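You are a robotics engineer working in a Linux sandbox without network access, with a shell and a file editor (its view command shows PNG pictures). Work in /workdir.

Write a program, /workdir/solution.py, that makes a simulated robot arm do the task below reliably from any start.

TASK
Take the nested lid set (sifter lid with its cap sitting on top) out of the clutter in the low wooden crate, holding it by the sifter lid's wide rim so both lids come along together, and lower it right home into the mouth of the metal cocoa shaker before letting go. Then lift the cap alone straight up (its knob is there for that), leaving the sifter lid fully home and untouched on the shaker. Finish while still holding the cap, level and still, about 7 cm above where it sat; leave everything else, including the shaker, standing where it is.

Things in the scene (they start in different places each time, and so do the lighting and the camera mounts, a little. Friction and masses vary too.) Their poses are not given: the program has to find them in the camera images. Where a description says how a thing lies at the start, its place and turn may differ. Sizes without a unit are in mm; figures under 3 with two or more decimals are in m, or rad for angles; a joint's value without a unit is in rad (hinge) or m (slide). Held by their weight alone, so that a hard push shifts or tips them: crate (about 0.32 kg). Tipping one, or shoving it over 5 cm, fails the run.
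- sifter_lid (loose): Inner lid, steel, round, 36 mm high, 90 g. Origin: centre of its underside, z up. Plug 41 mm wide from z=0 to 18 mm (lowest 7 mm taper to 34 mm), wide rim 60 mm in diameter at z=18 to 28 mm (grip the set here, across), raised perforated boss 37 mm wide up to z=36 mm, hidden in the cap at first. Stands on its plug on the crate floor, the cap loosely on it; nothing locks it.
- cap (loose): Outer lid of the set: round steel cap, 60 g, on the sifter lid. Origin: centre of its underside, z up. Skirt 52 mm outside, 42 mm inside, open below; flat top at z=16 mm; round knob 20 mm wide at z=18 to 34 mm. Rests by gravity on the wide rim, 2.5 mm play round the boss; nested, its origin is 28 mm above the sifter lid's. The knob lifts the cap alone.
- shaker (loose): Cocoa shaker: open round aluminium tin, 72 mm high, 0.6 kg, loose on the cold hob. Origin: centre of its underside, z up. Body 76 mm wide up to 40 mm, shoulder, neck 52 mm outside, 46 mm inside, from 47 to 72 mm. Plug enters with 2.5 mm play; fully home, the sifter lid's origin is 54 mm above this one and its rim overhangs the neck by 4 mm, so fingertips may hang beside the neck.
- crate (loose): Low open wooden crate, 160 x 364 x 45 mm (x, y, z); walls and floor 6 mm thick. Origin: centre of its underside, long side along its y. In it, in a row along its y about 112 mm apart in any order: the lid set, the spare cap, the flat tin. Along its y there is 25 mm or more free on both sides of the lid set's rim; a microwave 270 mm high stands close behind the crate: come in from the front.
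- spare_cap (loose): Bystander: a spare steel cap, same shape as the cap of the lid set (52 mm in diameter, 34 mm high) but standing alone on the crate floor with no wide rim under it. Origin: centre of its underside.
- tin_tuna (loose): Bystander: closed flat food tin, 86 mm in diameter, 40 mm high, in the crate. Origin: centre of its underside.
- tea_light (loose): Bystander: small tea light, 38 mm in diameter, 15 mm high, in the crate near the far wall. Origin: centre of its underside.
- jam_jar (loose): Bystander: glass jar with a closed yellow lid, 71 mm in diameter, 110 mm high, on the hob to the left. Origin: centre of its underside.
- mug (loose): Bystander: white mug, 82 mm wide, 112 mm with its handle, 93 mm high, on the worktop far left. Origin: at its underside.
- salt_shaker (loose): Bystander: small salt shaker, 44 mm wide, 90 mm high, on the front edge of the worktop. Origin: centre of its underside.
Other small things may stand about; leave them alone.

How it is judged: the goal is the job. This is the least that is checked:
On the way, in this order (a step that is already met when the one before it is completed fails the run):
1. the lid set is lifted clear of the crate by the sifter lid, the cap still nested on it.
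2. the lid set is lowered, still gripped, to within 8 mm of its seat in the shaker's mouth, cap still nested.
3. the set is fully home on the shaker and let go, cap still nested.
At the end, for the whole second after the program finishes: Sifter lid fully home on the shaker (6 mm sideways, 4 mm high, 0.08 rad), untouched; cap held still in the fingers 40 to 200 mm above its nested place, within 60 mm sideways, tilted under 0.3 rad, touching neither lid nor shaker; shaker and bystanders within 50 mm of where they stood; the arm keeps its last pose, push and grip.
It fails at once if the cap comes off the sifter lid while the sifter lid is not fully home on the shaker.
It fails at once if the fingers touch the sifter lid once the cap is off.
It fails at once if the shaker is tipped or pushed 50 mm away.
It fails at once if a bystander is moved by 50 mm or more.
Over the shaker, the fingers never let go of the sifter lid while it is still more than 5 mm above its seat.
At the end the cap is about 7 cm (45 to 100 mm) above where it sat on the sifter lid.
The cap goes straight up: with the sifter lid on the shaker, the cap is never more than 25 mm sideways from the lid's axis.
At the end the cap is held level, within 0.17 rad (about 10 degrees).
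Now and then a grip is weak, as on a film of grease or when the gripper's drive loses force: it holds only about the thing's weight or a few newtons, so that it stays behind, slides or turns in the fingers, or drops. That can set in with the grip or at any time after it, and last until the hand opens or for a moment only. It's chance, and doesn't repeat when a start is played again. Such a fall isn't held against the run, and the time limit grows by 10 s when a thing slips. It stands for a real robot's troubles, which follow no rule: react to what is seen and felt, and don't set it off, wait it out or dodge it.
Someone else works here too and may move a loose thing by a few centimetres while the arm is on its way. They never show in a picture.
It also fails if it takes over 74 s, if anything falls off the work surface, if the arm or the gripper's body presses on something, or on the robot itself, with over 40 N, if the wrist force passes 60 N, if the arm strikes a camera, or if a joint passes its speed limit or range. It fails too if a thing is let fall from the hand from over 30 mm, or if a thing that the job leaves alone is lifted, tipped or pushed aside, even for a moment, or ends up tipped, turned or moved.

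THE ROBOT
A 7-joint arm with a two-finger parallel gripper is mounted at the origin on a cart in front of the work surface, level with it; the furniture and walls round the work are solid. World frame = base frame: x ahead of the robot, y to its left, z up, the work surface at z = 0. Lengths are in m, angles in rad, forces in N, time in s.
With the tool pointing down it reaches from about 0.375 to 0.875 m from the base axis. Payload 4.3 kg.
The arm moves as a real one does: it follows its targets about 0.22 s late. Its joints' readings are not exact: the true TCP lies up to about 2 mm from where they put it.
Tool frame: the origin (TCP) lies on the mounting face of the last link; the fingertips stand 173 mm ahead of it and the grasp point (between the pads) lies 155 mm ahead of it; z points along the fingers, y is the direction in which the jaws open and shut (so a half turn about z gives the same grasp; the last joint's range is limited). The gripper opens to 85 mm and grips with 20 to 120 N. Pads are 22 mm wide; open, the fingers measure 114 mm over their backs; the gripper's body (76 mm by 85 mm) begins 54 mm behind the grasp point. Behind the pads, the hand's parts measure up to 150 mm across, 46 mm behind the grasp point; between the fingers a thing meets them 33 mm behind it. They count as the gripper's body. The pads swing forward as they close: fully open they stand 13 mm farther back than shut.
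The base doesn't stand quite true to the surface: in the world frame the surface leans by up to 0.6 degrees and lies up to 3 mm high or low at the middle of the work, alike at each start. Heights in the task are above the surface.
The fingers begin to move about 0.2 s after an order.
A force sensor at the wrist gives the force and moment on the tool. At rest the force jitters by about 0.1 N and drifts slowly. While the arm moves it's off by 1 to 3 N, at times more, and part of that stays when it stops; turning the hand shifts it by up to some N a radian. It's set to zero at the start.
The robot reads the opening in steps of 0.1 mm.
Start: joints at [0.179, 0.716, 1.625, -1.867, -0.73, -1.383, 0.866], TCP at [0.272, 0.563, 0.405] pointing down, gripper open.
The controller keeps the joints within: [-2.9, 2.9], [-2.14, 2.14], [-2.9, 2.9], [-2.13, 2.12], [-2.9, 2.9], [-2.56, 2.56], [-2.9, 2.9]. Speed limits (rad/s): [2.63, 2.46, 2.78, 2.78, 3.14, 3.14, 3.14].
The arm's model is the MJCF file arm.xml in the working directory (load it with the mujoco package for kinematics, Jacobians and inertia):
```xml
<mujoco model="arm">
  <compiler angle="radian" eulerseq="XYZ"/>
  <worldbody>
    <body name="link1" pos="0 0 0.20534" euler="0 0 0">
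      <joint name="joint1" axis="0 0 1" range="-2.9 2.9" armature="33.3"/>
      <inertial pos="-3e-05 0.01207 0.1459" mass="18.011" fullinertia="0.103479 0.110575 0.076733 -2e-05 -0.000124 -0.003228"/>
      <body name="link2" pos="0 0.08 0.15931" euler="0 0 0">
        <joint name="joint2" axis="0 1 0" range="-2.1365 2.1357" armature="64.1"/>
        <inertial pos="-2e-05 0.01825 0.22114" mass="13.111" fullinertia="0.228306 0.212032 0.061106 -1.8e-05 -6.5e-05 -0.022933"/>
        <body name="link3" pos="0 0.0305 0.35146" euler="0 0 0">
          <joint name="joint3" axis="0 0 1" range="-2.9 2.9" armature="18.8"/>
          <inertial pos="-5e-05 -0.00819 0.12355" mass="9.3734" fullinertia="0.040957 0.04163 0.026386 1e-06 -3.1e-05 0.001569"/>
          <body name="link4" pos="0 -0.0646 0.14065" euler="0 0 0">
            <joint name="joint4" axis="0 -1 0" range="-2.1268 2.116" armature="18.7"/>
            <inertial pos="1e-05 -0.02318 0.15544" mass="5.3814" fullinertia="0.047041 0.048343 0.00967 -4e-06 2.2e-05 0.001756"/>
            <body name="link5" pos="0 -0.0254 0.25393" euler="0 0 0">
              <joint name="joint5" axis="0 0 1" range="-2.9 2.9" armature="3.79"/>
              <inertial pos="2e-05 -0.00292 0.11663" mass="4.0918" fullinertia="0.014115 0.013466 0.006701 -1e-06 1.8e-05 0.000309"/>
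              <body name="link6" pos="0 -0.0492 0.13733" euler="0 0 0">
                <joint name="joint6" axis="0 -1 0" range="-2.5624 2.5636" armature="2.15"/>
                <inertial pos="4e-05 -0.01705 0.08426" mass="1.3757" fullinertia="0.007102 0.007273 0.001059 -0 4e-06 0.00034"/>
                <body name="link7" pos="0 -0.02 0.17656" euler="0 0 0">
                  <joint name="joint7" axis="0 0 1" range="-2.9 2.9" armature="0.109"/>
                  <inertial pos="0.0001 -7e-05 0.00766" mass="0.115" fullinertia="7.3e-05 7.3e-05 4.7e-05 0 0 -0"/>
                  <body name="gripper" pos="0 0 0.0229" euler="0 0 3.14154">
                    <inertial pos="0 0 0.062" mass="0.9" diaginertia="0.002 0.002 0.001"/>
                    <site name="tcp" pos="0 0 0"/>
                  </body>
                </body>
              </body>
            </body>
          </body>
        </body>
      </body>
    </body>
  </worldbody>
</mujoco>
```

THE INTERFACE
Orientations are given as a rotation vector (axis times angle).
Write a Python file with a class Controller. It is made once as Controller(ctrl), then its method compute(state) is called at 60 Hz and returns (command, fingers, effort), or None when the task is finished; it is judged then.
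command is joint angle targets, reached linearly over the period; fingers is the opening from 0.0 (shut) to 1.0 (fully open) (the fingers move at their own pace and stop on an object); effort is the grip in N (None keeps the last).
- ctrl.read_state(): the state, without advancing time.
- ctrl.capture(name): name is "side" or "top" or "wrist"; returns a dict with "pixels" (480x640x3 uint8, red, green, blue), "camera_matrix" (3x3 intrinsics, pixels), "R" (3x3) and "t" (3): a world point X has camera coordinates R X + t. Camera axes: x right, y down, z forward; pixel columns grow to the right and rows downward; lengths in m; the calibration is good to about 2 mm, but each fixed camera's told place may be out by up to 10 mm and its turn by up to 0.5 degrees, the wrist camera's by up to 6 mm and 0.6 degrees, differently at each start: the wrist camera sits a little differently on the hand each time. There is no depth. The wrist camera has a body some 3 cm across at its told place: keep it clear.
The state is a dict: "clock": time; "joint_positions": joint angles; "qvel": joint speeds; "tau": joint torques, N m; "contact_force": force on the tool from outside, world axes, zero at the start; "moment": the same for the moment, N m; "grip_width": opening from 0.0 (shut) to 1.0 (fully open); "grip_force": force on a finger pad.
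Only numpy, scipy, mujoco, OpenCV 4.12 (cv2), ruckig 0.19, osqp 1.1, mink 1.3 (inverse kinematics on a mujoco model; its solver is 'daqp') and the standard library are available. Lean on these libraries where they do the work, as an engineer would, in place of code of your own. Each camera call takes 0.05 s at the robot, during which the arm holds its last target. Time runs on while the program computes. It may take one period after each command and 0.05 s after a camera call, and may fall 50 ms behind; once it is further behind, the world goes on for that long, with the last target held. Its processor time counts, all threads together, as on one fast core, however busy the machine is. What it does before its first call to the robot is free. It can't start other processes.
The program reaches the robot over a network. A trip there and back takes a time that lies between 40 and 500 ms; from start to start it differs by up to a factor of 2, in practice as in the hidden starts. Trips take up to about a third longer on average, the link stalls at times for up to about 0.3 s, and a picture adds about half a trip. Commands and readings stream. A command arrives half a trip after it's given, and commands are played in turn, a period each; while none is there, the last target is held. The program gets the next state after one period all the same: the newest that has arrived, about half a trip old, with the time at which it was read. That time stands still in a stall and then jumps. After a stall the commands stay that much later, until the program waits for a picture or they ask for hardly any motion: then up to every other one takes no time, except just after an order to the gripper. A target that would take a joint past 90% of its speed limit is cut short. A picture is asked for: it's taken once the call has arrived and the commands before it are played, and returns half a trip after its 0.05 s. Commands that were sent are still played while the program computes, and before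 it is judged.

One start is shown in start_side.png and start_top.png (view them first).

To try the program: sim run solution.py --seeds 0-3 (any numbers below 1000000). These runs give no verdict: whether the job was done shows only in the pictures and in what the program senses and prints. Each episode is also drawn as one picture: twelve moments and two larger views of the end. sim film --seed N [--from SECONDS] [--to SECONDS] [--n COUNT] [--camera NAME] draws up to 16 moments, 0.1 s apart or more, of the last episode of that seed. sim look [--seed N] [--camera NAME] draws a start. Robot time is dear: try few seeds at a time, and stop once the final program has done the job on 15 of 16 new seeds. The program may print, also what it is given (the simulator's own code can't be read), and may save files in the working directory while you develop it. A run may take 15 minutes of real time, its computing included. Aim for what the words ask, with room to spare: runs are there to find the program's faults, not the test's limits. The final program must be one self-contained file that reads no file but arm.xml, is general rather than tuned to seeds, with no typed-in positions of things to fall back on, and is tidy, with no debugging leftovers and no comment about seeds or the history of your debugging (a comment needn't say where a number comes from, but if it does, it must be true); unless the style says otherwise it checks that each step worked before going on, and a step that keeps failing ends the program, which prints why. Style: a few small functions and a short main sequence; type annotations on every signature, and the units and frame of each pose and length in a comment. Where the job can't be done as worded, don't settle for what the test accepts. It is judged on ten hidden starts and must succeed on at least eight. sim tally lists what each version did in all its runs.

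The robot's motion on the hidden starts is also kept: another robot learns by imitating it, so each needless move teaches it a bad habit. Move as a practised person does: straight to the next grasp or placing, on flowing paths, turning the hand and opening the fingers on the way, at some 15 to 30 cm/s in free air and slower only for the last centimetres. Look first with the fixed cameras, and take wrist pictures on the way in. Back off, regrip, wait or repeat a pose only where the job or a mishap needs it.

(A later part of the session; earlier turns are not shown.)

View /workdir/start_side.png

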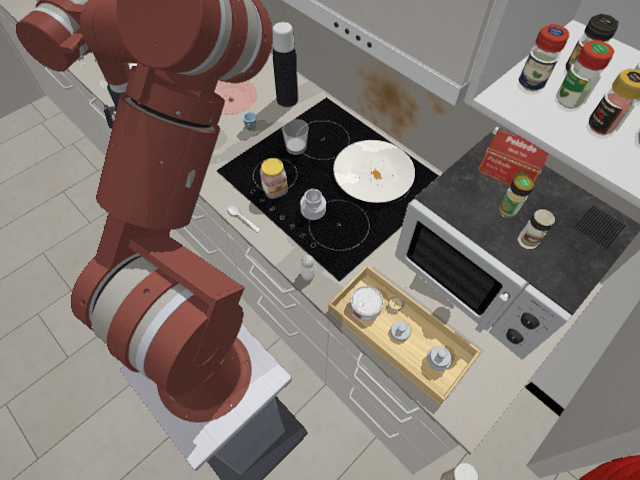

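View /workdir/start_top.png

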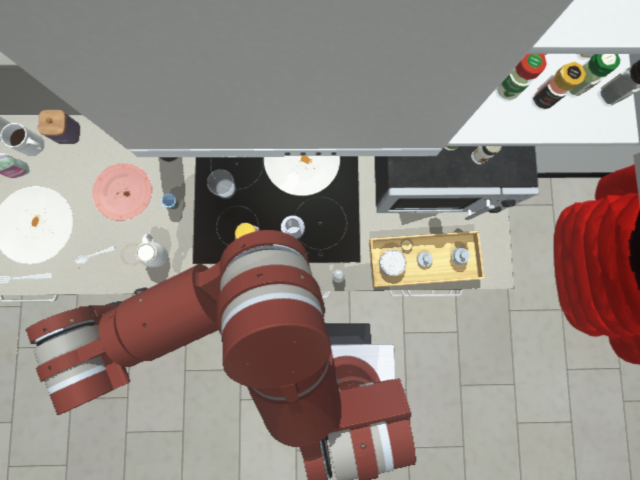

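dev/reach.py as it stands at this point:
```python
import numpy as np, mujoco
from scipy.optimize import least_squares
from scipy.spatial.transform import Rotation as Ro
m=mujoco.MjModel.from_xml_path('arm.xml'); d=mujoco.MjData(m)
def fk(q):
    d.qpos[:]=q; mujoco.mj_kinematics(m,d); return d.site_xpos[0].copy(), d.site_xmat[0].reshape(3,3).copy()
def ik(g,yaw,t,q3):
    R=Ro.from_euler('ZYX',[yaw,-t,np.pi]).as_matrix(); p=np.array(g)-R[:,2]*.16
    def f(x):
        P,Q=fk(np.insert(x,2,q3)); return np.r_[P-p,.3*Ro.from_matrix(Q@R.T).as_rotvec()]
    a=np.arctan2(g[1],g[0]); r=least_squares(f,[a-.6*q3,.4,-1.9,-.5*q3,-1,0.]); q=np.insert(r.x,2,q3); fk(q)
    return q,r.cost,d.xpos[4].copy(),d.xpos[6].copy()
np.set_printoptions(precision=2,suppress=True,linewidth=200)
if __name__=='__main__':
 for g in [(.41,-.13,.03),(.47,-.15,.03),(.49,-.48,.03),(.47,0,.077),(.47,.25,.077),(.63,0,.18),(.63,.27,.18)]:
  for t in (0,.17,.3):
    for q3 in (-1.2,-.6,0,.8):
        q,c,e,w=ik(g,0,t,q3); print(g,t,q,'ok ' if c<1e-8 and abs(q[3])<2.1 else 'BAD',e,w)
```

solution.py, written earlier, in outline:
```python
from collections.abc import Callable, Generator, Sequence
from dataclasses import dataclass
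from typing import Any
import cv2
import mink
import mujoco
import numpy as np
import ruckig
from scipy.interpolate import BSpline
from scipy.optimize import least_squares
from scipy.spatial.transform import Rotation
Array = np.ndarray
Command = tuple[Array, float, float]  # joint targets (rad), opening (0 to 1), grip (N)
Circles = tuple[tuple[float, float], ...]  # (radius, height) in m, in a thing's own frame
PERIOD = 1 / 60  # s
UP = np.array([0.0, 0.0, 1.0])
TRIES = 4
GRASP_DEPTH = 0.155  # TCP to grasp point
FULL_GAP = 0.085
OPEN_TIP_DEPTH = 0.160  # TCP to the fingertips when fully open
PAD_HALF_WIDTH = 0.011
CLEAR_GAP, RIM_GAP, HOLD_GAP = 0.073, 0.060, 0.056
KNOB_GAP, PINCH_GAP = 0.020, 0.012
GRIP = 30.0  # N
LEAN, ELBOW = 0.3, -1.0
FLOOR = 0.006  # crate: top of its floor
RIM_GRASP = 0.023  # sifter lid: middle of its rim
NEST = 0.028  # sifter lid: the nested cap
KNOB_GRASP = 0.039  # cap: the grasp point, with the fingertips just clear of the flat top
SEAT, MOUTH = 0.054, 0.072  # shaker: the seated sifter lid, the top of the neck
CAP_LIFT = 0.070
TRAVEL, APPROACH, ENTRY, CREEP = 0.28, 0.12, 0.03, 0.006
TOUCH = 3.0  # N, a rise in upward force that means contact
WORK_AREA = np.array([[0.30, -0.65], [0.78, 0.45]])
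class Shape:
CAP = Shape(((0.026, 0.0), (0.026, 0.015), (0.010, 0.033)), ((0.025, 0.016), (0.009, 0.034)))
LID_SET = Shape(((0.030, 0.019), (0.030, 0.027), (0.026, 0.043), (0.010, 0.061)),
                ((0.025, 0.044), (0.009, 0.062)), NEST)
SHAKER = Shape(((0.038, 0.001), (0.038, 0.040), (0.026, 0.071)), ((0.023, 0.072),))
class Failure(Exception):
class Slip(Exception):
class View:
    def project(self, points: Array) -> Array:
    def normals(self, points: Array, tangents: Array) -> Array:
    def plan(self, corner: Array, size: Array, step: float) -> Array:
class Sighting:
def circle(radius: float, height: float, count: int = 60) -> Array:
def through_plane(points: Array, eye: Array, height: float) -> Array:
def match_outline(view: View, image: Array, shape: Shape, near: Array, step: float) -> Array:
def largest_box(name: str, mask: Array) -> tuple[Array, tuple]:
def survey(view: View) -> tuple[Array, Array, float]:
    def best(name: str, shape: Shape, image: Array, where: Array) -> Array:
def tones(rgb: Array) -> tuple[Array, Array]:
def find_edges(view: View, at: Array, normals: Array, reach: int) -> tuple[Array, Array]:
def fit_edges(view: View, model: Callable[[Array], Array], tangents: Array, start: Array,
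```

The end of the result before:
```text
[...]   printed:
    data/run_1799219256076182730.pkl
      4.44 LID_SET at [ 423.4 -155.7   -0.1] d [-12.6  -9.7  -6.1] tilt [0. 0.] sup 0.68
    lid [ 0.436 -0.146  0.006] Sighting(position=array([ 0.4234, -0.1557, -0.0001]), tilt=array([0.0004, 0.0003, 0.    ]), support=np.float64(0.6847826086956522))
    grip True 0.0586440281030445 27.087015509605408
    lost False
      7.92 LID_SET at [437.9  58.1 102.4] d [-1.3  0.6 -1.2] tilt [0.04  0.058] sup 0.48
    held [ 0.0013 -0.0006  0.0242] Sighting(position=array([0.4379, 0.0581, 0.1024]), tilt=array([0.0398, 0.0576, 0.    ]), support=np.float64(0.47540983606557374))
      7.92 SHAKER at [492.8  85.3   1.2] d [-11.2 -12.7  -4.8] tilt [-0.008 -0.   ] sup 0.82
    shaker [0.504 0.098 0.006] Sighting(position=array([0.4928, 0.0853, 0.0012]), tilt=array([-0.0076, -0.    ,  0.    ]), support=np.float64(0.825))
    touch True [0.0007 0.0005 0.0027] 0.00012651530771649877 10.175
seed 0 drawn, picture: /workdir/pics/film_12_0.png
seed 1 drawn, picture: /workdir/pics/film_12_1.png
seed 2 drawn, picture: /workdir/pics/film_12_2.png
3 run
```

```bash
cd /workdir; cat > dev/tr.py <<'E'
import sys,pickle,glob; sys.path.insert(0,'.'); from solution import *
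np.set_printoptions(precision=2,suppress=True,linewidth=200)
l=pickle.load(open(glob.glob('data/run_*%s*'%sys.argv[1])[0],'rb')); t0,t1,n=map(float,sys.argv[2:5])
class C:
    def read_state(s): return l['st'][0][0]
r=Robot(C())
for st,c,p in l['st'][::int(n)]:
    if t0<=st['clock']<=t1:
        r.state=st; g=r.grasp_point()*1e3; print('%.3f'%st['clock'],g,'cmd-g',p[:3]*1e3-g,'F',st['contact_force'],'w %.1f/%s gf %.1f'%(r.width()*1e3,c and round(c[1]*85),st['grip_force']), *([r.probe.data.xpos[5],r.probe.data.xpos[6],st['joint_positions']] if len(sys.argv)>5 else []))
E
ls data; python dev/tr.py 934026546 12.2 14 2; python dev/tr.py 076182730 9.6 11 2;  python dev/tr.py 239188196 12.2 14 6 x; python dev/tr.py 934026546 6 7.6 3
```

View /workdir/pics/film_12_1.png

```text
grab_1799218307378882172.pkl
grab_1799218307542008232.pkl
grab_1799218308812409305.pkl
grab_1799218311798840729.pkl
grab_1799218323482529479.pkl
grab_1799218325400563475.pkl
look_1799218799703465578.pkl
look_1799218800522682465.pkl
look_1799218805169859426.pkl
run_1799219256076182730.pkl
run_1799219256239188196.pkl
run_1799219256934026546.pkl
12.217 [587.22 211.23  81.4 ] cmd-g [ 0.01 -0.4  -1.84] F [ 5.24 -4.93  0.58] w 58.4/56 gf 32.5
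12.250 [587.31 211.3   81.3 ] cmd-g [-0.07 -0.48 -1.95] F [ 5.34 -4.72  0.62] w 58.4/56 gf 32.5
12.283 [587.38 211.38  81.19] cmd-g [-0.14 -0.56 -2.04] F [ 5.23 -4.84  0.52] w 58.4/56 gf 32.5
12.317 [587.42 211.45  81.05] cmd-g [-0.18 -0.63 -2.09] F [ 5.3  -4.77  0.52] w 58.4/56 gf 32.5
12.350 [587.48 211.51  80.89] cmd-g [-0.24 -0.69 -2.13] F [ 5.34 -4.74  0.63] w 58.4/56 gf 32.5
12.375 [587.49 211.51  80.76] cmd-g [-0.25 -0.69 -2.2 ] F [ 5.15 -4.74  0.52] w 58.4/56 gf 32.5
12.417 [587.52 211.52  80.51] cmd-g [-0.28 -0.7  -2.15] F [ 4.97 -4.72  0.49] w 58.4/56 gf 32.5
12.450 [587.54 211.51  80.26] cmd-g [-0.3  -0.68 -2.1 ] F [ 5.04 -4.87  0.75] w 58.4/56 gf 32.5
12.483 [587.54 211.48  80.02] cmd-g [-0.31 -0.66 -2.06] F [ 5.33 -4.77  0.72] w 58.4/56 gf 32.5
12.508 [587.53 211.47  79.82] cmd-g [-0.29 -0.64 -2.06] F [ 5.4  -4.62  0.48] w 58.4/56 gf 32.5
12.542 [587.52 211.44  79.55] cmd-g [-0.29 -0.62 -2.  ] F [ 5.41 -4.81  0.61] w 58.4/56 gf 32.5
12.583 [587.54 211.41  79.26] cmd-g [-0.31 -0.59 -1.9 ] F [ 5.47 -4.78  0.51] w 58.4/56 gf 32.5
12.617 [587.53 211.42  79.01] cmd-g [-0.3  -0.59 -1.85] F [ 5.38 -4.84  0.71] w 58.4/56 gf 32.5
12.650 [587.54 211.4   78.78] cmd-g [-0.3  -0.58 -1.82] F [ 5.43 -4.83  0.68] w 58.4/56 gf 32.5
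12.675 [587.55 211.38  78.6 ] cmd-g [-0.31 -0.56 -1.84] F [ 5.31 -4.96  0.5 ] w 58.4/56 gf 32.5
12.717 [587.56 211.39  78.34] cmd-g [-0.32 -0.56 -1.78] F [ 5.27 -4.91  0.46] w 58.4/56 gf 32.5
12.750 [587.56 211.39  78.13] cmd-g [-0.32 -0.56 -1.78] F [ 5.16 -4.93  0.78] w 58.4/56 gf 32.5
12.783 [587.56 211.4   77.94] cmd-g [-0.33 -0.58 -1.78] F [ 5.22 -4.78  0.93] w 58.4/56 gf 32.5
12.817 [587.62 211.38  77.78] cmd-g [-0.38 -0.56 -1.79] F [ 4.95 -4.88  4.36] w 58.4/56 gf 32.8
12.842 [587.65 211.37  77.66] cmd-g [-0.41 -0.55 -1.67] F [ 3.76 -4.51 11.12] w 58.4/56 gf 33.3
12.883 [587.79 211.35  77.58] cmd-g [-0.56 -0.53 -1.49] F [ 1.85 -3.99 21.35] w 58.4/56 gf 34.0
12.917 [587.91 211.34  77.53] cmd-g [-0.67 -0.52 -1.1 ] F [ 0.79 -4.38 26.42] w 58.4/56 gf 34.4
12.950 [588.   211.34  77.49] cmd-g [-0.77 -0.52 -0.57] F [-0.01 -4.94 30.34] w 58.4/56 gf 34.7
12.983 [588.1  211.36  77.45] cmd-g [-0.86 -0.53 -0.08] F [-0.57 -5.43 33.87] w 58.4/56 gf 34.9
13.017 [588.17 211.36  77.42] cmd-g [-0.93 -0.54  0.19] F [-0.95 -5.68 37.  ] w 58.4/56 gf 35.1
13.050 [588.21 211.38  77.39] cmd-g [-0.98 -0.55  0.27] F [-1.55 -5.7  39.52] w 58.5/56 gf 35.3
13.083 [588.27 211.37  77.4 ] cmd-g [-1.04 -0.55  0.26] F [-1.53 -5.54 40.21] w 58.5/73 gf 35.4
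13.117 [588.29 211.38  77.4 ] cmd-g [-1.05 -0.56  0.26] F [-1.52 -5.42 39.9 ] w 58.5/73 gf 35.4
13.150 [588.28 211.38  77.4 ] cmd-g [-1.04 -0.56  0.26] F [-1.47 -5.41 39.89] w 58.5/73 gf 35.4
13.183 [588.28 211.36  77.4 ] cmd-g [-1.05 -0.54  0.27] F [-1.58 -5.33 39.86] w 58.5/73 gf 35.4
13.217 [588.27 211.38  77.38] cmd-g [-1.03 -0.56  0.28] F [-1.59 -5.4  39.92] w 58.5/73 gf 35.4
13.250 [588.29 211.38  77.39] cmd-g [-1.05 -0.55  0.27] F [-1.57 -5.41 39.96] w 58.5/73 gf 35.4
13.283 [588.29 211.37  77.4 ] cmd-g [-1.05 -0.55  0.26] F [-1.61 -5.48 39.94] w 58.5/73 gf 35.4
13.308 [588.28 211.38  77.39] cmd-g [-1.04 -0.56  0.27] F [-1.53 -5.37 39.87] w 58.5/73 gf 35.4
13.342 [588.27 211.38  77.4 ] cmd-g [-1.04 -0.56  0.26] F [-1.6  -5.31 39.92] w 58.5/73 gf 35.4
13.383 [588.15 211.45  77.2 ] cmd-g [-0.91 -0.63  0.46] F [ 5.5  -4.68  1.82] w 63.1/73 gf 0.0
13.417 [588.15 211.43  77.21] cmd-g [-0.91 -0.61  0.45] F [ 5.17 -4.9   1.81] w 67.7/73 gf 0.0
13.442 [588.17 211.43  77.24] cmd-g [-0.93 -0.61  0.45] F [ 5.26 -4.69  2.48] w 71.2/73 gf 0.0
13.483 [588.16 211.44  77.22] cmd-g [-0.92 -0.62  0.69] F [ 5.11 -4.75  2.11] w 72.9/73 gf 0.0
13.517 [588.16 211.44  77.21] cmd-g [-0.92 -0.62  1.28] F [ 5.21 -4.81  2.17] w 73.0/73 gf 0.0
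13.542 [588.16 211.43  77.21] cmd-g [-0.92 -0.61  2.43] F [ 5.17 -4.9   2.15] w 73.0/73 gf 0.0
13.583 [588.15 211.43  77.21] cmd-g [-0.92 -0.6   4.3 ] F [ 5.24 -4.82  2.17] w 73.0/73 gf 0.0
13.617 [588.15 211.43  77.22] cmd-g [-0.92 -0.61  6.91] F [ 5.23 -4.83  2.11] w 73.0/73 gf 0.0
13.650 [588.16 211.42  77.23] cmd-g [-0.93 -0.59 10.14] F [ 5.2  -4.86  2.09] w 73.0/73 gf 0.0
13.683 [588.15 211.43  77.21] cmd-g [-0.93 -0.59 13.84] F [ 5.35 -4.87  2.13] w 73.0/73 gf 0.0
13.717 [588.17 211.43  77.23] cmd-g [-0.96 -0.57 17.75] F [ 5.19 -4.91  2.06] w 73.0/73 gf 0.0
13.750 [588.13 211.34  77.24] cmd-g [-0.93 -0.46 21.74] F [ 5.22 -4.71  1.95] w 73.0/73 gf 0.0
13.783 [588.07 211.01  77.51] cmd-g [-0.9  -0.11 25.46] F [ 5.3  -4.73  1.91] w 73.0/73 gf 0.0
13.817 [588.02 210.39  78.24] cmd-g [-0.87  0.55 28.7 ] F [ 5.05 -5.1   1.41] w 73.0/73 gf 0.0
13.850 [588.   209.58  79.55] cmd-g [-0.89  1.4  31.17] F [ 4.94 -4.76  1.68] w 73.0/73 gf 0.0
13.875 [588.03 208.89  81.  ] cmd-g [-0.95  2.14 33.14] F [ 5.02 -4.72  1.34] w 73.0/73 gf 0.0
13.917 [587.92 207.92  84.16] cmd-g [-0.88  3.16 32.84] F [ 4.9  -5.62  1.22] w 73.0/73 gf 0.0
13.950 [587.69 207.33  87.29] cmd-g [-0.69  3.78 31.84] F [ 4.5  -5.11  1.9 ] w 73.0/73 gf 0.0
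13.983 [587.49 206.91  90.91] cmd-g [-0.51  4.24 29.6 ] F [ 4.93 -5.19  2.56] w 73.0/73 gf 0.0
9.617 [495.22  85.04  85.72] cmd-g [-1.12 -0.43 -4.33] F [-3.52 -1.   -1.56] w 58.4/56 gf 32.6
9.617 [495.22  85.04  85.72] cmd-g [-1.12 -0.43 -4.53] F [-3.52 -1.   -1.56] w 58.4/56 gf 32.6
9.617 [495.22  85.04  85.72] cmd-g [-1.12 -0.43 -4.73] F [-3.52 -1.   -1.56] w 58.4/56 gf 32.6
9.617 [495.22  85.04  85.72] cmd-g [-1.12 -0.43 -4.93] F [-3.52 -1.   -1.56] w 58.4/56 gf 32.6
9.750 [495.31  85.11  82.95] cmd-g [-1.21 -0.49 -2.36] F [-3.33 -1.32 -1.42] w 58.4/56 gf 32.6
9.792 [495.37  85.13  82.58] cmd-g [-1.27 -0.51 -2.19] F [-3.51 -1.37 -1.31] w 58.4/56 gf 32.6
9.825 [495.42  85.19  82.4 ] cmd-g [-1.32 -0.57 -2.21] F [-3.39 -1.51 -1.47] w 58.4/56 gf 32.6
9.858 [495.49  85.26  82.3 ] cmd-g [-1.39 -0.64 -2.31] F [-3.31 -1.58 -1.56] w 58.4/56 gf 32.6
9.892 [495.58  85.34  82.26] cmd-g [-1.48 -0.72 -2.47] F [-3.31 -1.64 -1.71] w 58.4/56 gf 32.6
9.925 [495.67  85.45  82.24] cmd-g [-1.57 -0.83 -2.65] F [-3.38 -1.86 -1.7 ] w 58.4/56 gf 32.6
9.958 [495.69  85.53  82.18] cmd-g [-1.59 -0.91 -2.79] F [-3.1  -1.69 -1.63] w 58.4/56 gf 32.6
9.992 [495.61  85.56  82.07] cmd-g [-1.51 -0.94 -2.88] F [-2.5  -1.16 -1.44] w 58.4/56 gf 32.6
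10.025 [495.45  85.55  81.9 ] cmd-g [-1.35 -0.94 -2.91] F [-1.91 -0.69 -1.55] w 58.4/56 gf 32.6
10.050 [495.31  85.5   81.75] cmd-g [-1.2  -0.89 -2.96] F [-1.78 -1.   -1.42] w 58.4/56 gf 32.6
10.092 [495.03  85.39  81.43] cmd-g [-0.93 -0.77 -2.84] F [-1.64 -1.15 -1.63] w 58.4/56 gf 32.6
10.125 [494.83  85.25  81.16] cmd-g [-0.73 -0.63 -2.77] F [-1.41 -0.74  1.51] w 58.4/56 gf 32.8
10.158 [494.76  85.14  80.95] cmd-g [-0.66 -0.53 -2.63] F [-0.92  3.26 19.46] w 58.4/56 gf 34.1
10.183 [494.79  85.14  80.82] cmd-g [-0.69 -0.52 -2.48] F [-4.46  4.87 33.16] w 58.4/56 gf 35.1
10.225 [494.85  85.15  80.66] cmd-g [-0.75 -0.53 -2.1 ] F [-10.88   4.8   50.52] w 58.4/56 gf 36.5
10.258 [494.91  85.16  80.59] cmd-g [-0.81 -0.54 -1.52] F [-14.56   4.23  59.86] w 58.4/56 gf 37.3
12.258 [606.13  27.08 124.28] cmd-g [-0.29 -0.03  0.34] F [-6.23  0.58 -0.21] w 73.0/12 gf 0.0 [0.45 0.16 0.54] [0.51 0.05 0.47] [ 0.66  1.07 -1.   -1.6   1.22 -0.81 -0.64]
12.367 [606.34  27.63 124.82] cmd-g [-0.5  -0.58 -0.2 ] F [-6.34  0.06 -0.86] w 73.0/12 gf 0.0 [0.45 0.16 0.54] [0.51 0.05 0.47] [ 0.67  1.07 -1.   -1.6   1.22 -0.81 -0.64]
12.458 [606.    27.32 124.83] cmd-g [-0.16 -0.28 -0.2 ] F [-6.45 -0.03 -0.54] w 73.0/12 gf 0.0 [0.45 0.16 0.54] [0.51 0.05 0.47] [ 0.67  1.07 -1.   -1.6   1.21 -0.81 -0.63]
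12.567 [605.8   27.17 124.82] cmd-g [ 0.04 -0.13 -0.2 ] F [-6.28  0.05 -0.51] w 59.0/12 gf 0.0 [0.45 0.16 0.54] [0.51 0.05 0.47] [ 0.67  1.07 -1.   -1.6   1.21 -0.81 -0.63]
12.667 [605.72  27.14 124.81] cmd-g [ 0.12 -0.1  -0.19] F [-6.37  0.17 -0.46] w 44.0/12 gf 0.0 [0.45 0.16 0.54] [0.51 0.05 0.47] [ 0.67  1.07 -1.   -1.6   1.21 -0.81 -0.63]
12.758 [605.63  27.07 124.68] cmd-g [ 0.21 -0.03 -0.05] F [-6.47  0.19 -0.45] w 30.0/12 gf 0.0 [0.45 0.16 0.54] [0.51 0.05 0.47] [ 0.67  1.07 -1.   -1.6   1.21 -0.81 -0.63]
12.867 [605.62  26.97 124.56] cmd-g [0.22 0.07 0.17] F [-9.18  0.28 12.72] w 18.3/12 gf 31.6 [0.45 0.16 0.54] [0.51 0.05 0.47] [ 0.67  1.07 -1.   -1.6   1.21 -0.81 -0.63]
12.967 [605.96  27.14 124.67] cmd-g [-0.12 -0.09  2.77] F [-6.74 -0.11  1.96] w 18.3/12 gf 30.7 [0.45 0.16 0.54] [0.52 0.05 0.47] [ 0.67  1.07 -1.   -1.6   1.21 -0.81 -0.63]
13.067 [606.01  27.14 124.7 ] cmd-g [-0.16 -0.1  11.44] F [-6.38 -0.11  0.79] w 18.3/12 gf 30.5 [0.45 0.16 0.54] [0.52 0.05 0.47] [ 0.67  1.07 -1.   -1.6   1.21 -0.81 -0.63]
13.158 [605.55  26.63 124.71] cmd-g [ 0.29  0.41 23.23] F [-6.3   0.23 -0.58] w 18.3/12 gf 30.4 [0.45 0.16 0.54] [0.52 0.05 0.47] [ 0.67  1.07 -1.   -1.6   1.21 -0.81 -0.63]
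13.267 [604.12  25.57 127.29] cmd-g [ 1.73  1.48 32.65] F [-5.88  0.52 -2.04] w 18.3/12 gf 30.4 [0.45 0.16 0.54] [0.52 0.05 0.47] [ 0.67  1.07 -1.   -1.6   1.19 -0.81 -0.62]
13.367 [604.29  25.62 136.07] cmd-g [ 1.56  1.43 35.87] F [-6.23  0.34 -1.43] w 18.3/12 gf 30.3 [0.45 0.16 0.55] [0.52 0.06 0.48] [ 0.67  1.05 -1.   -1.6   1.17 -0.81 -0.6 ]
13.467 [605.53  26.8  148.85] cmd-g [ 0.32  0.24 34.84] F [-6.46 -0.58 -1.18] w 18.3/12 gf 30.3 [0.45 0.16 0.56] [0.51 0.06 0.49] [ 0.67  1.03 -1.   -1.59  1.14 -0.82 -0.58]
13.567 [606.31  27.71 162.03] cmd-g [-0.47 -0.66 30.06] F [-6.26 -0.21 -0.81] w 18.3/12 gf 30.3 [0.44 0.16 0.58] [0.51 0.06 0.5 ] [ 0.68  1.   -1.   -1.59  1.11 -0.82 -0.56]
13.658 [606.42  27.87 173.2 ] cmd-g [-0.58 -0.83 21.34] F [-5.66 -0.05 -1.11] w 18.3/12 gf 30.3 [0.44 0.16 0.58] [0.51 0.06 0.51] [ 0.68  0.98 -1.   -1.58  1.08 -0.83 -0.53]
6.042 [ 445.29 -434.17   69.07] cmd-g [  1.32  -2.02 -32.22] F [ 5.69 -5.04  2.2 ] w 73.0/73 gf 0.0
6.092 [ 445.29 -434.81   63.22] cmd-g [  1.32  -1.39 -30.49] F [ 5.55 -4.69  1.78] w 73.0/73 gf 0.0
6.142 [ 445.54 -435.32   57.69] cmd-g [  1.07  -0.87 -27.42] F [ 4.93 -4.86  2.15] w 73.0/73 gf 0.0
6.192 [ 445.97 -435.6    52.33] cmd-g [  0.64  -0.59 -23.1 ] F [ 5.2  -5.48  2.1 ] w 73.0/73 gf 0.0
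6.233 [ 446.31 -435.76   47.96] cmd-g [  0.3   -0.44 -18.95] F [ 4.81 -5.29  2.08] w 73.0/73 gf 0.0
6.283 [ 446.51 -435.94   42.88] cmd-g [  0.1   -0.25 -13.88] F [ 4.68 -5.06  1.91] w 73.0/73 gf 0.0
6.333 [ 446.47 -436.02   38.26] cmd-g [ 0.14 -0.17 -9.26] F [ 4.99 -5.3   2.08] w 73.0/73 gf 0.0
6.392 [ 446.16 -436.04   33.96] cmd-g [ 0.45 -0.15 -4.96] F [ 5.29 -5.17  1.48] w 73.0/73 gf 0.0
6.442 [ 445.88 -436.04   31.47] cmd-g [ 0.73 -0.15 -2.47] F [ 5.06 -4.86  1.3 ] w 73.0/56 gf 0.0
6.492 [ 445.8  -436.06   30.13] cmd-g [ 0.81 -0.14 -1.13] F [ 5.   -4.89  1.44] w 73.0/56 gf 0.0
6.542 [ 445.98 -436.15   29.72] cmd-g [ 0.63 -0.05 -0.72] F [ 5.06 -5.05  1.78] w 73.0/56 gf 0.0
6.583 [ 446.26 -436.27   29.76] cmd-g [ 0.35  0.08 -0.76] F [ 5.26 -4.99  2.08] w 73.0/56 gf 0.0
6.642 [ 446.56 -436.38   29.79] cmd-g [ 0.05  0.19 -0.79] F [ 5.34 -4.97  2.1 ] w 73.0/56 gf 0.0
6.692 [ 446.72 -436.44   29.79] cmd-g [-0.11  0.24 -0.79] F [ 5.43 -4.79  2.04] w 73.0/56 gf 0.0
6.742 [ 446.83 -436.48   29.82] cmd-g [-0.22  0.28 -0.82] F [ 5.3  -4.76  1.85] w 68.4/56 gf 0.0
6.792 [ 446.89 -436.49   29.81] cmd-g [-0.28  0.3  -0.81] F [ 5.26 -4.81  1.92] w 61.4/56 gf 0.0
6.992 [ 446.91 -436.57   29.9 ] cmd-g [-0.3   0.37 -0.87] F [ 2.76 -3.22 22.01] w 58.6/56 gf 28.8
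7.042 [ 446.91 -436.56   29.89] cmd-g [-0.3   0.37 -0.41] F [ 2.63 -3.17 22.06] w 58.6/56 gf 28.8
7.092 [ 446.9  -436.58   29.9 ] cmd-g [-0.29  0.38  1.08] F [ 2.54 -3.2  21.86] w 58.6/56 gf 28.8
7.142 [ 446.91 -436.55   29.9 ] cmd-g [-0.3   0.36  4.17] F [ 2.68 -3.3  22.04] w 58.6/56 gf 28.8
7.192 [ 446.91 -436.58   29.91] cmd-g [-0.3   0.39  9.  ] F [ 2.7  -3.27 22.04] w 58.6/56 gf 28.8
7.242 [ 446.93 -436.58   29.9 ] cmd-g [-0.31  0.45 15.6 ] F [ 2.7  -3.23 22.01] w 58.6/56 gf 28.8
7.292 [ 446.93 -436.57   29.95] cmd-g [-0.29  0.66 23.89] F [ 1.44 -3.35 16.5 ] w 58.6/56 gf 28.6
7.342 [ 447.25 -436.63   30.48] cmd-g [-0.54  1.35 33.43] F [ 5.67 -4.99 -0.23] w 58.4/56 gf 32.5
7.392 [ 447.21 -436.87   32.08] cmd-g [-0.29  3.34 43.5 ] F [ 5.62 -4.68  0.16] w 58.4/56 gf 32.5
7.442 [ 446.23 -437.17   35.24] cmd-g [ 1.21  8.08 52.65] F [ 5.27 -4.34 -0.82] w 58.4/56 gf 32.5
7.492 [ 444.7  -437.71   40.41] cmd-g [ 3.74 17.34 58.08] F [ 5.16 -4.48 -0.05] w 58.4/56 gf 32.5
7.533 [ 443.62 -438.37   46.42] cmd-g [ 6.21 29.9  59.23] F [ 5.04 -4.69 -0.83] w 58.4/56 gf 32.5
7.592 [ 443.39 -439.04   57.31] cmd-g [ 7.95 43.69 52.92] F [ 4.68 -5.4  -0.75] w 58.4/56 gf 32.5
```

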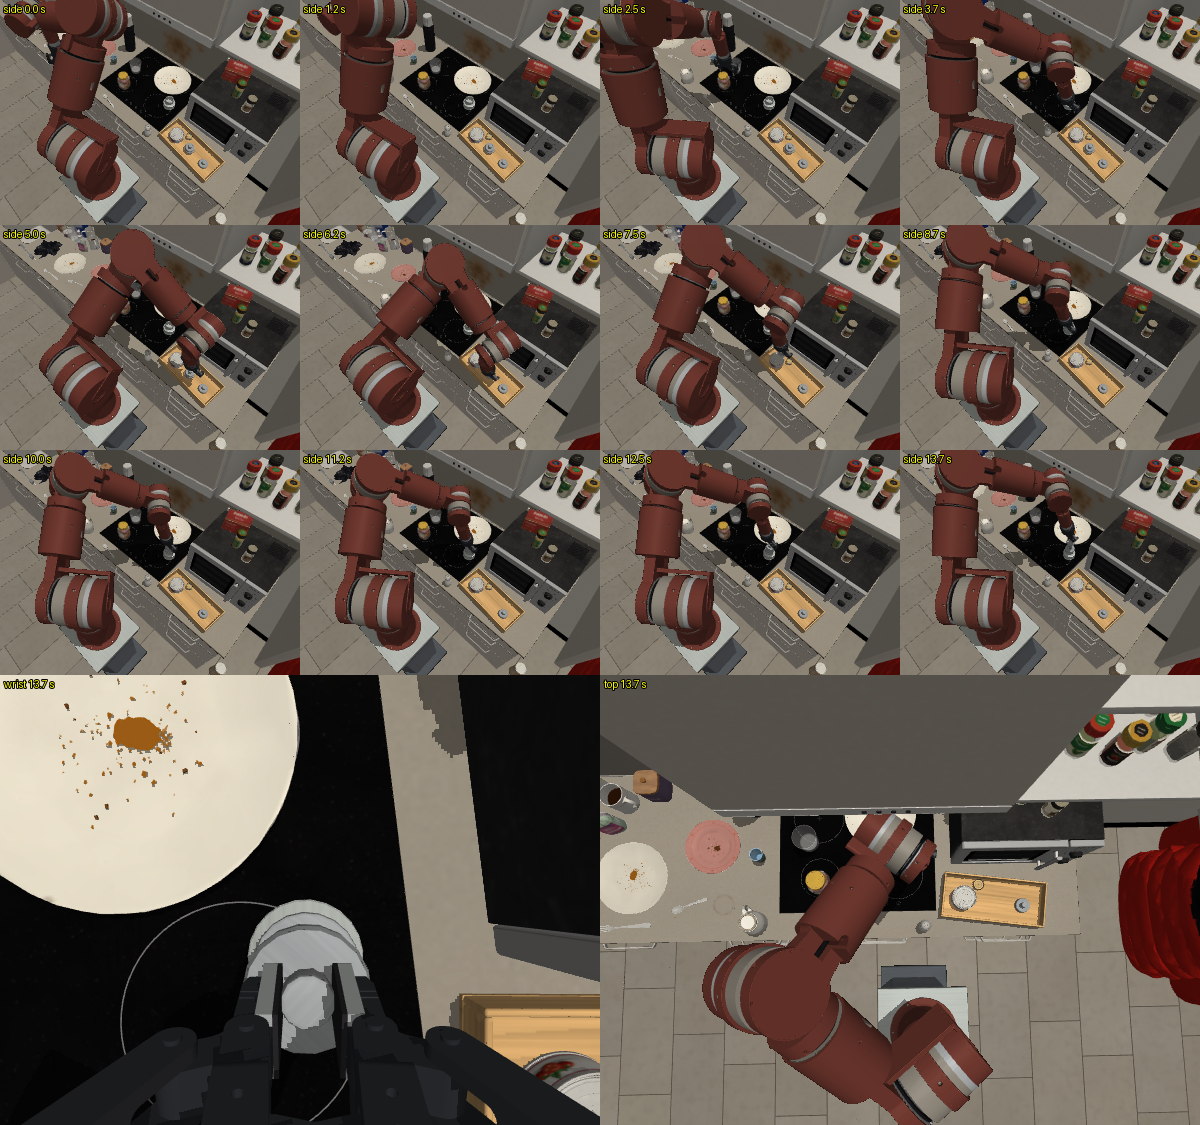

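```bash
cd /workdir; cat > dev/hood.py <<'E'
import sys,pickle,glob; sys.path[:0]=['.','dev']; from solution import *; import reach
np.set_printoptions(precision=3,suppress=True,linewidth=200)
m,d=reach.m,reach.d
def cyl(body,axis,lo,hi,r,off=(0,0,0)):
    a=np.linspace(0,6.283,40); e=np.eye(3); u,v=e[(axis+1)%3],e[(axis+2)%3]
    P=np.concatenate([np.outer(np.cos(a),u)*r+np.outer(np.sin(a),v)*r+e[axis]*t+off for t in np.linspace(lo,hi,5)])
    return P@d.xmat[body].reshape(3,3).T+d.xpos[body]
def parts(q):
    reach.fk(q); return [cyl(6,1,-.05,.10,.058),cyl(5,2,-.13,.06,.058),cyl(4,1,-.10,.12,.085)]
def clear(q):
    P=np.concatenate(parts(q)); dx=.587-P[:,0]; dz=.599-P[:,2]
    return np.where((dx>0)&(dz>0),np.hypot(dx,dz),np.maximum(dx,dz)).min()
if __name__=='__main__':
    l=pickle.load(open(glob.glob('data/run_*239188196*')[0],'rb')); q=l['st'][-1][0]['joint_positions']; print('at crash',clear(q))
    g=pickle.load(open(sorted(glob.glob('data/grab_*'))[1],'rb')); im=cv2.imread('pics/film_12_1.png')[675:,600:]; im=cv2.resize(im,(1280,960))
    for P in parts(q):
        c=g['top']; u=(P@c['R'].T+c['t'])@c['camera_matrix'].T
        for x in u[:,:2]/u[:,2:]*2: cv2.circle(im,tuple(x.astype(int)),1,(0,255,0),-1)
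    im2=cv2.resize(g['side']['pixels'][...,::-1],(1280,960))
    for P in parts(g['state']['joint_positions']):
        c=g['side']; u=(P@c['R'].T+c['t'])@c['camera_matrix'].T
        for x in u[:,:2]/u[:,2:]*2: cv2.circle(im2,tuple(x.astype(int)),1,(0,255,0),-1)
    cv2.imwrite('pics/a.png',np.hstack([im[200:800,300:900],im2[:600,:600]]))
    for g in [(.47,0),(.47,.25),(.55,0),(.55,.25),(.6,0),(.6,.25),(.64,0),(.64,.25)]:
      for t in (.3,.4,.5):
        o=[]
        for q3 in (-1.,-.7,-.4,0):
            q,c,_,_=reach.ik((*g,.195),0,t,q3); q2,c2,_,_=reach.ik((*g,.08),0,t,q3); o.append('%4.0f (q4 %.2f q6 %.2f)%s'%(clear(q)*1e3,q2[3],q2[5],'' if c+c2<1e-8 else 'X'))
        print(g,t,*o)
E
python dev/hood.py
cat > dev/viewfit.py <<'E'
import sys,pickle,glob,time; sys.path.insert(0,'.'); from solution import *; import solution as S
np.set_printoptions(precision=1,suppress=True,linewidth=200)
fe=S.fit_edges; last=[]
def fe2(view,model,*a,**k):
    r=fe(view,model,*a,**k); last.append(view.project(model(r[0]))); return r
S.fit_edges=fe2; rows=[]
for f in [glob.glob('data/run_*%s*'%k)[0] for k in sys.argv[1:]]:
    l=pickle.load(open(f,'rb')); row=[]; print(f)
    for i,pose,nm,guess,a,k,*_ in l['loc']:
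        p=l['pics'][i][1]; v=View(p['pixels'],p['camera_matrix'],pose); last.clear(); s=locate(v,getattr(S,nm),guess,*a,**k); print('  ',nm,s.position*1e3,(s.position-guess)*1e3,np.array(s.tilt)*57.3,round(s.support,2))
        u=np.concatenate(last); x0,y0=np.clip(u.mean(0).astype(int)-128,0,[384,224]); im=cv2.resize((255*(v.pixels[y0:y0+256,x0:x0+256]/255.)**.7).astype('u1'),(384,384),interpolation=cv2.INTER_CUBIC)
        for x in u: cv2.circle(im,tuple((((x-[x0,y0]+.5)*1.5-.5)*16).astype(int)),12,(255,0,0),-1,shift=4)
        row.append(im)
    while len(row)%5: row.append(0*im)
    rows+=[np.hstack(row[i:i+5]) for i in range(0,len(row),5)]
cv2.imwrite('pics/b.png',np.vstack(rows)[...,::-1])
E
python dev/viewfit.py 934026546 239188196 076182730 >/dev/null
```

View /workdir/pics/a.png

View /workdir/pics/b.png

```text
at crash 0.015430720713649645
(0.47, 0) 0.3  105 (q4 -1.97 q6 -0.76)  126 (q4 -2.01 q6 -0.47)  159 (q4 -2.09 q6 -0.26)  168 (q4 -2.33 q6 -0.01)X
(0.47, 0) 0.4  136 (q4 -2.06 q6 -0.75)  152 (q4 -2.09 q6 -0.45)  190 (q4 -2.14 q6 -0.23)  202 (q4 -2.33 q6 0.10)
(0.47, 0) 0.5  169 (q4 -2.15 q6 -0.80)  173 (q4 -2.20 q6 -0.53)  206 (q4 -2.47 q6 0.53)  230 (q4 -2.46 q6 0.37)X
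(0.47, 0.25) 0.3  169 (q4 -1.78 q6 -0.68)  167 (q4 -1.85 q6 -0.43)  168 (q4 -1.98 q6 -0.24)  177 (q4 -2.28 q6 -0.17)
(0.47, 0.25) 0.4  205 (q4 -1.85 q6 -0.57)  202 (q4 -1.91 q6 -0.29)  210 (q4 -2.13 q6 -0.02)X  229 (q4 -2.34 q6 -0.23)
(0.47, 0.25) 0.5  239 (q4 -1.91 q6 -0.47)  238 (q4 -1.96 q6 -0.17)  258 (q4 -2.06 q6 0.02)  250 (q4 -2.09 q6 0.28)
(0.55, 0) 0.3   31 (q4 -1.77 q6 -0.81)   48 (q4 -1.81 q6 -0.54)   75 (q4 -1.90 q6 -0.34)   93 (q4 -2.16 q6 -0.11)
(0.55, 0) 0.4   62 (q4 -1.85 q6 -0.76)   74 (q4 -1.89 q6 -0.48)  104 (q4 -1.96 q6 -0.25)  127 (q4 -2.18 q6 0.02)X
(0.55, 0) 0.5   94 (q4 -1.95 q6 -0.76)   99 (q4 -1.98 q6 -0.48)  123 (q4 -2.03 q6 -0.27)  160 (q4 -2.24 q6 0.19)X
(0.55, 0.25) 0.3   85 (q4 -1.60 q6 -0.75)   93 (q4 -1.67 q6 -0.52)   90 (q4 -1.79 q6 -0.35)   95 (q4 -2.04 q6 -0.25)
(0.55, 0.25) 0.4  119 (q4 -1.68 q6 -0.63)  128 (q4 -1.74 q6 -0.38)  127 (q4 -1.90 q6 -0.17)  141 (q4 -2.19 q6 -0.18)
(0.55, 0.25) 0.5  150 (q4 -1.75 q6 -0.52)  163 (q4 -1.80 q6 -0.25)  175 (q4 -1.99 q6 0.01)X  188 (q4 -1.94 q6 0.25)
(0.6, 0) 0.3   -4 (q4 -1.63 q6 -0.84)    6 (q4 -1.69 q6 -0.59)   30 (q4 -1.78 q6 -0.40)   50 (q4 -2.00 q6 -0.21)
(0.6, 0) 0.4   19 (q4 -1.72 q6 -0.77)   31 (q4 -1.76 q6 -0.51)   58 (q4 -1.84 q6 -0.29)   84 (q4 -2.10 q6 -0.03)X
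(0.6, 0) 0.5   50 (q4 -1.81 q6 -0.75)   56 (q4 -1.85 q6 -0.47)   79 (q4 -1.90 q6 -0.25)  118 (q4 -2.06 q6 0.05)X
(0.6, 0.25) 0.3   40 (q4 -1.48 q6 -0.79)   50 (q4 -1.55 q6 -0.58)   46 (q4 -1.66 q6 -0.42)   48 (q4 -1.88 q6 -0.33)
(0.6, 0.25) 0.4   72 (q4 -1.56 q6 -0.67)   85 (q4 -1.63 q6 -0.43)   81 (q4 -1.76 q6 -0.25)   90 (q4 -2.06 q6 -0.19)
(0.6, 0.25) 0.5  102 (q4 -1.63 q6 -0.56)  120 (q4 -1.69 q6 -0.30)  121 (q4 -1.91 q6 -0.02)X  149 (q4 -2.13 q6 -0.23)
(0.64, 0) 0.3  -18 (q4 -1.53 q6 -0.86)  -10 (q4 -1.58 q6 -0.63)    5 (q4 -1.67 q6 -0.45)   20 (q4 -1.88 q6 -0.29)
(0.64, 0) 0.4   -6 (q4 -1.62 q6 -0.79)    4 (q4 -1.66 q6 -0.54)   26 (q4 -1.74 q6 -0.33)   51 (q4 -2.04 q6 -0.05)X
(0.64, 0) 0.5   18 (q4 -1.71 q6 -0.75)   25 (q4 -1.74 q6 -0.48)   48 (q4 -1.80 q6 -0.26)   84 (q4 -2.00 q6 0.04)X
(0.64, 0.25) 0.3   12 (q4 -1.38 q6 -0.83)   21 (q4 -1.44 q6 -0.63)   17 (q4 -1.55 q6 -0.48)   16 (q4 -1.76 q6 -0.39)
(0.64, 0.25) 0.4   39 (q4 -1.46 q6 -0.70)   53 (q4 -1.53 q6 -0.48)   48 (q4 -1.66 q6 -0.31)   53 (q4 -1.94 q6 -0.22)
(0.64, 0.25) 0.5   68 (q4 -1.54 q6 -0.58)   87 (q4 -1.60 q6 -0.34)   84 (q4 -1.77 q6 -0.11)  105 (q4 -2.04 q6 -0.21)
```

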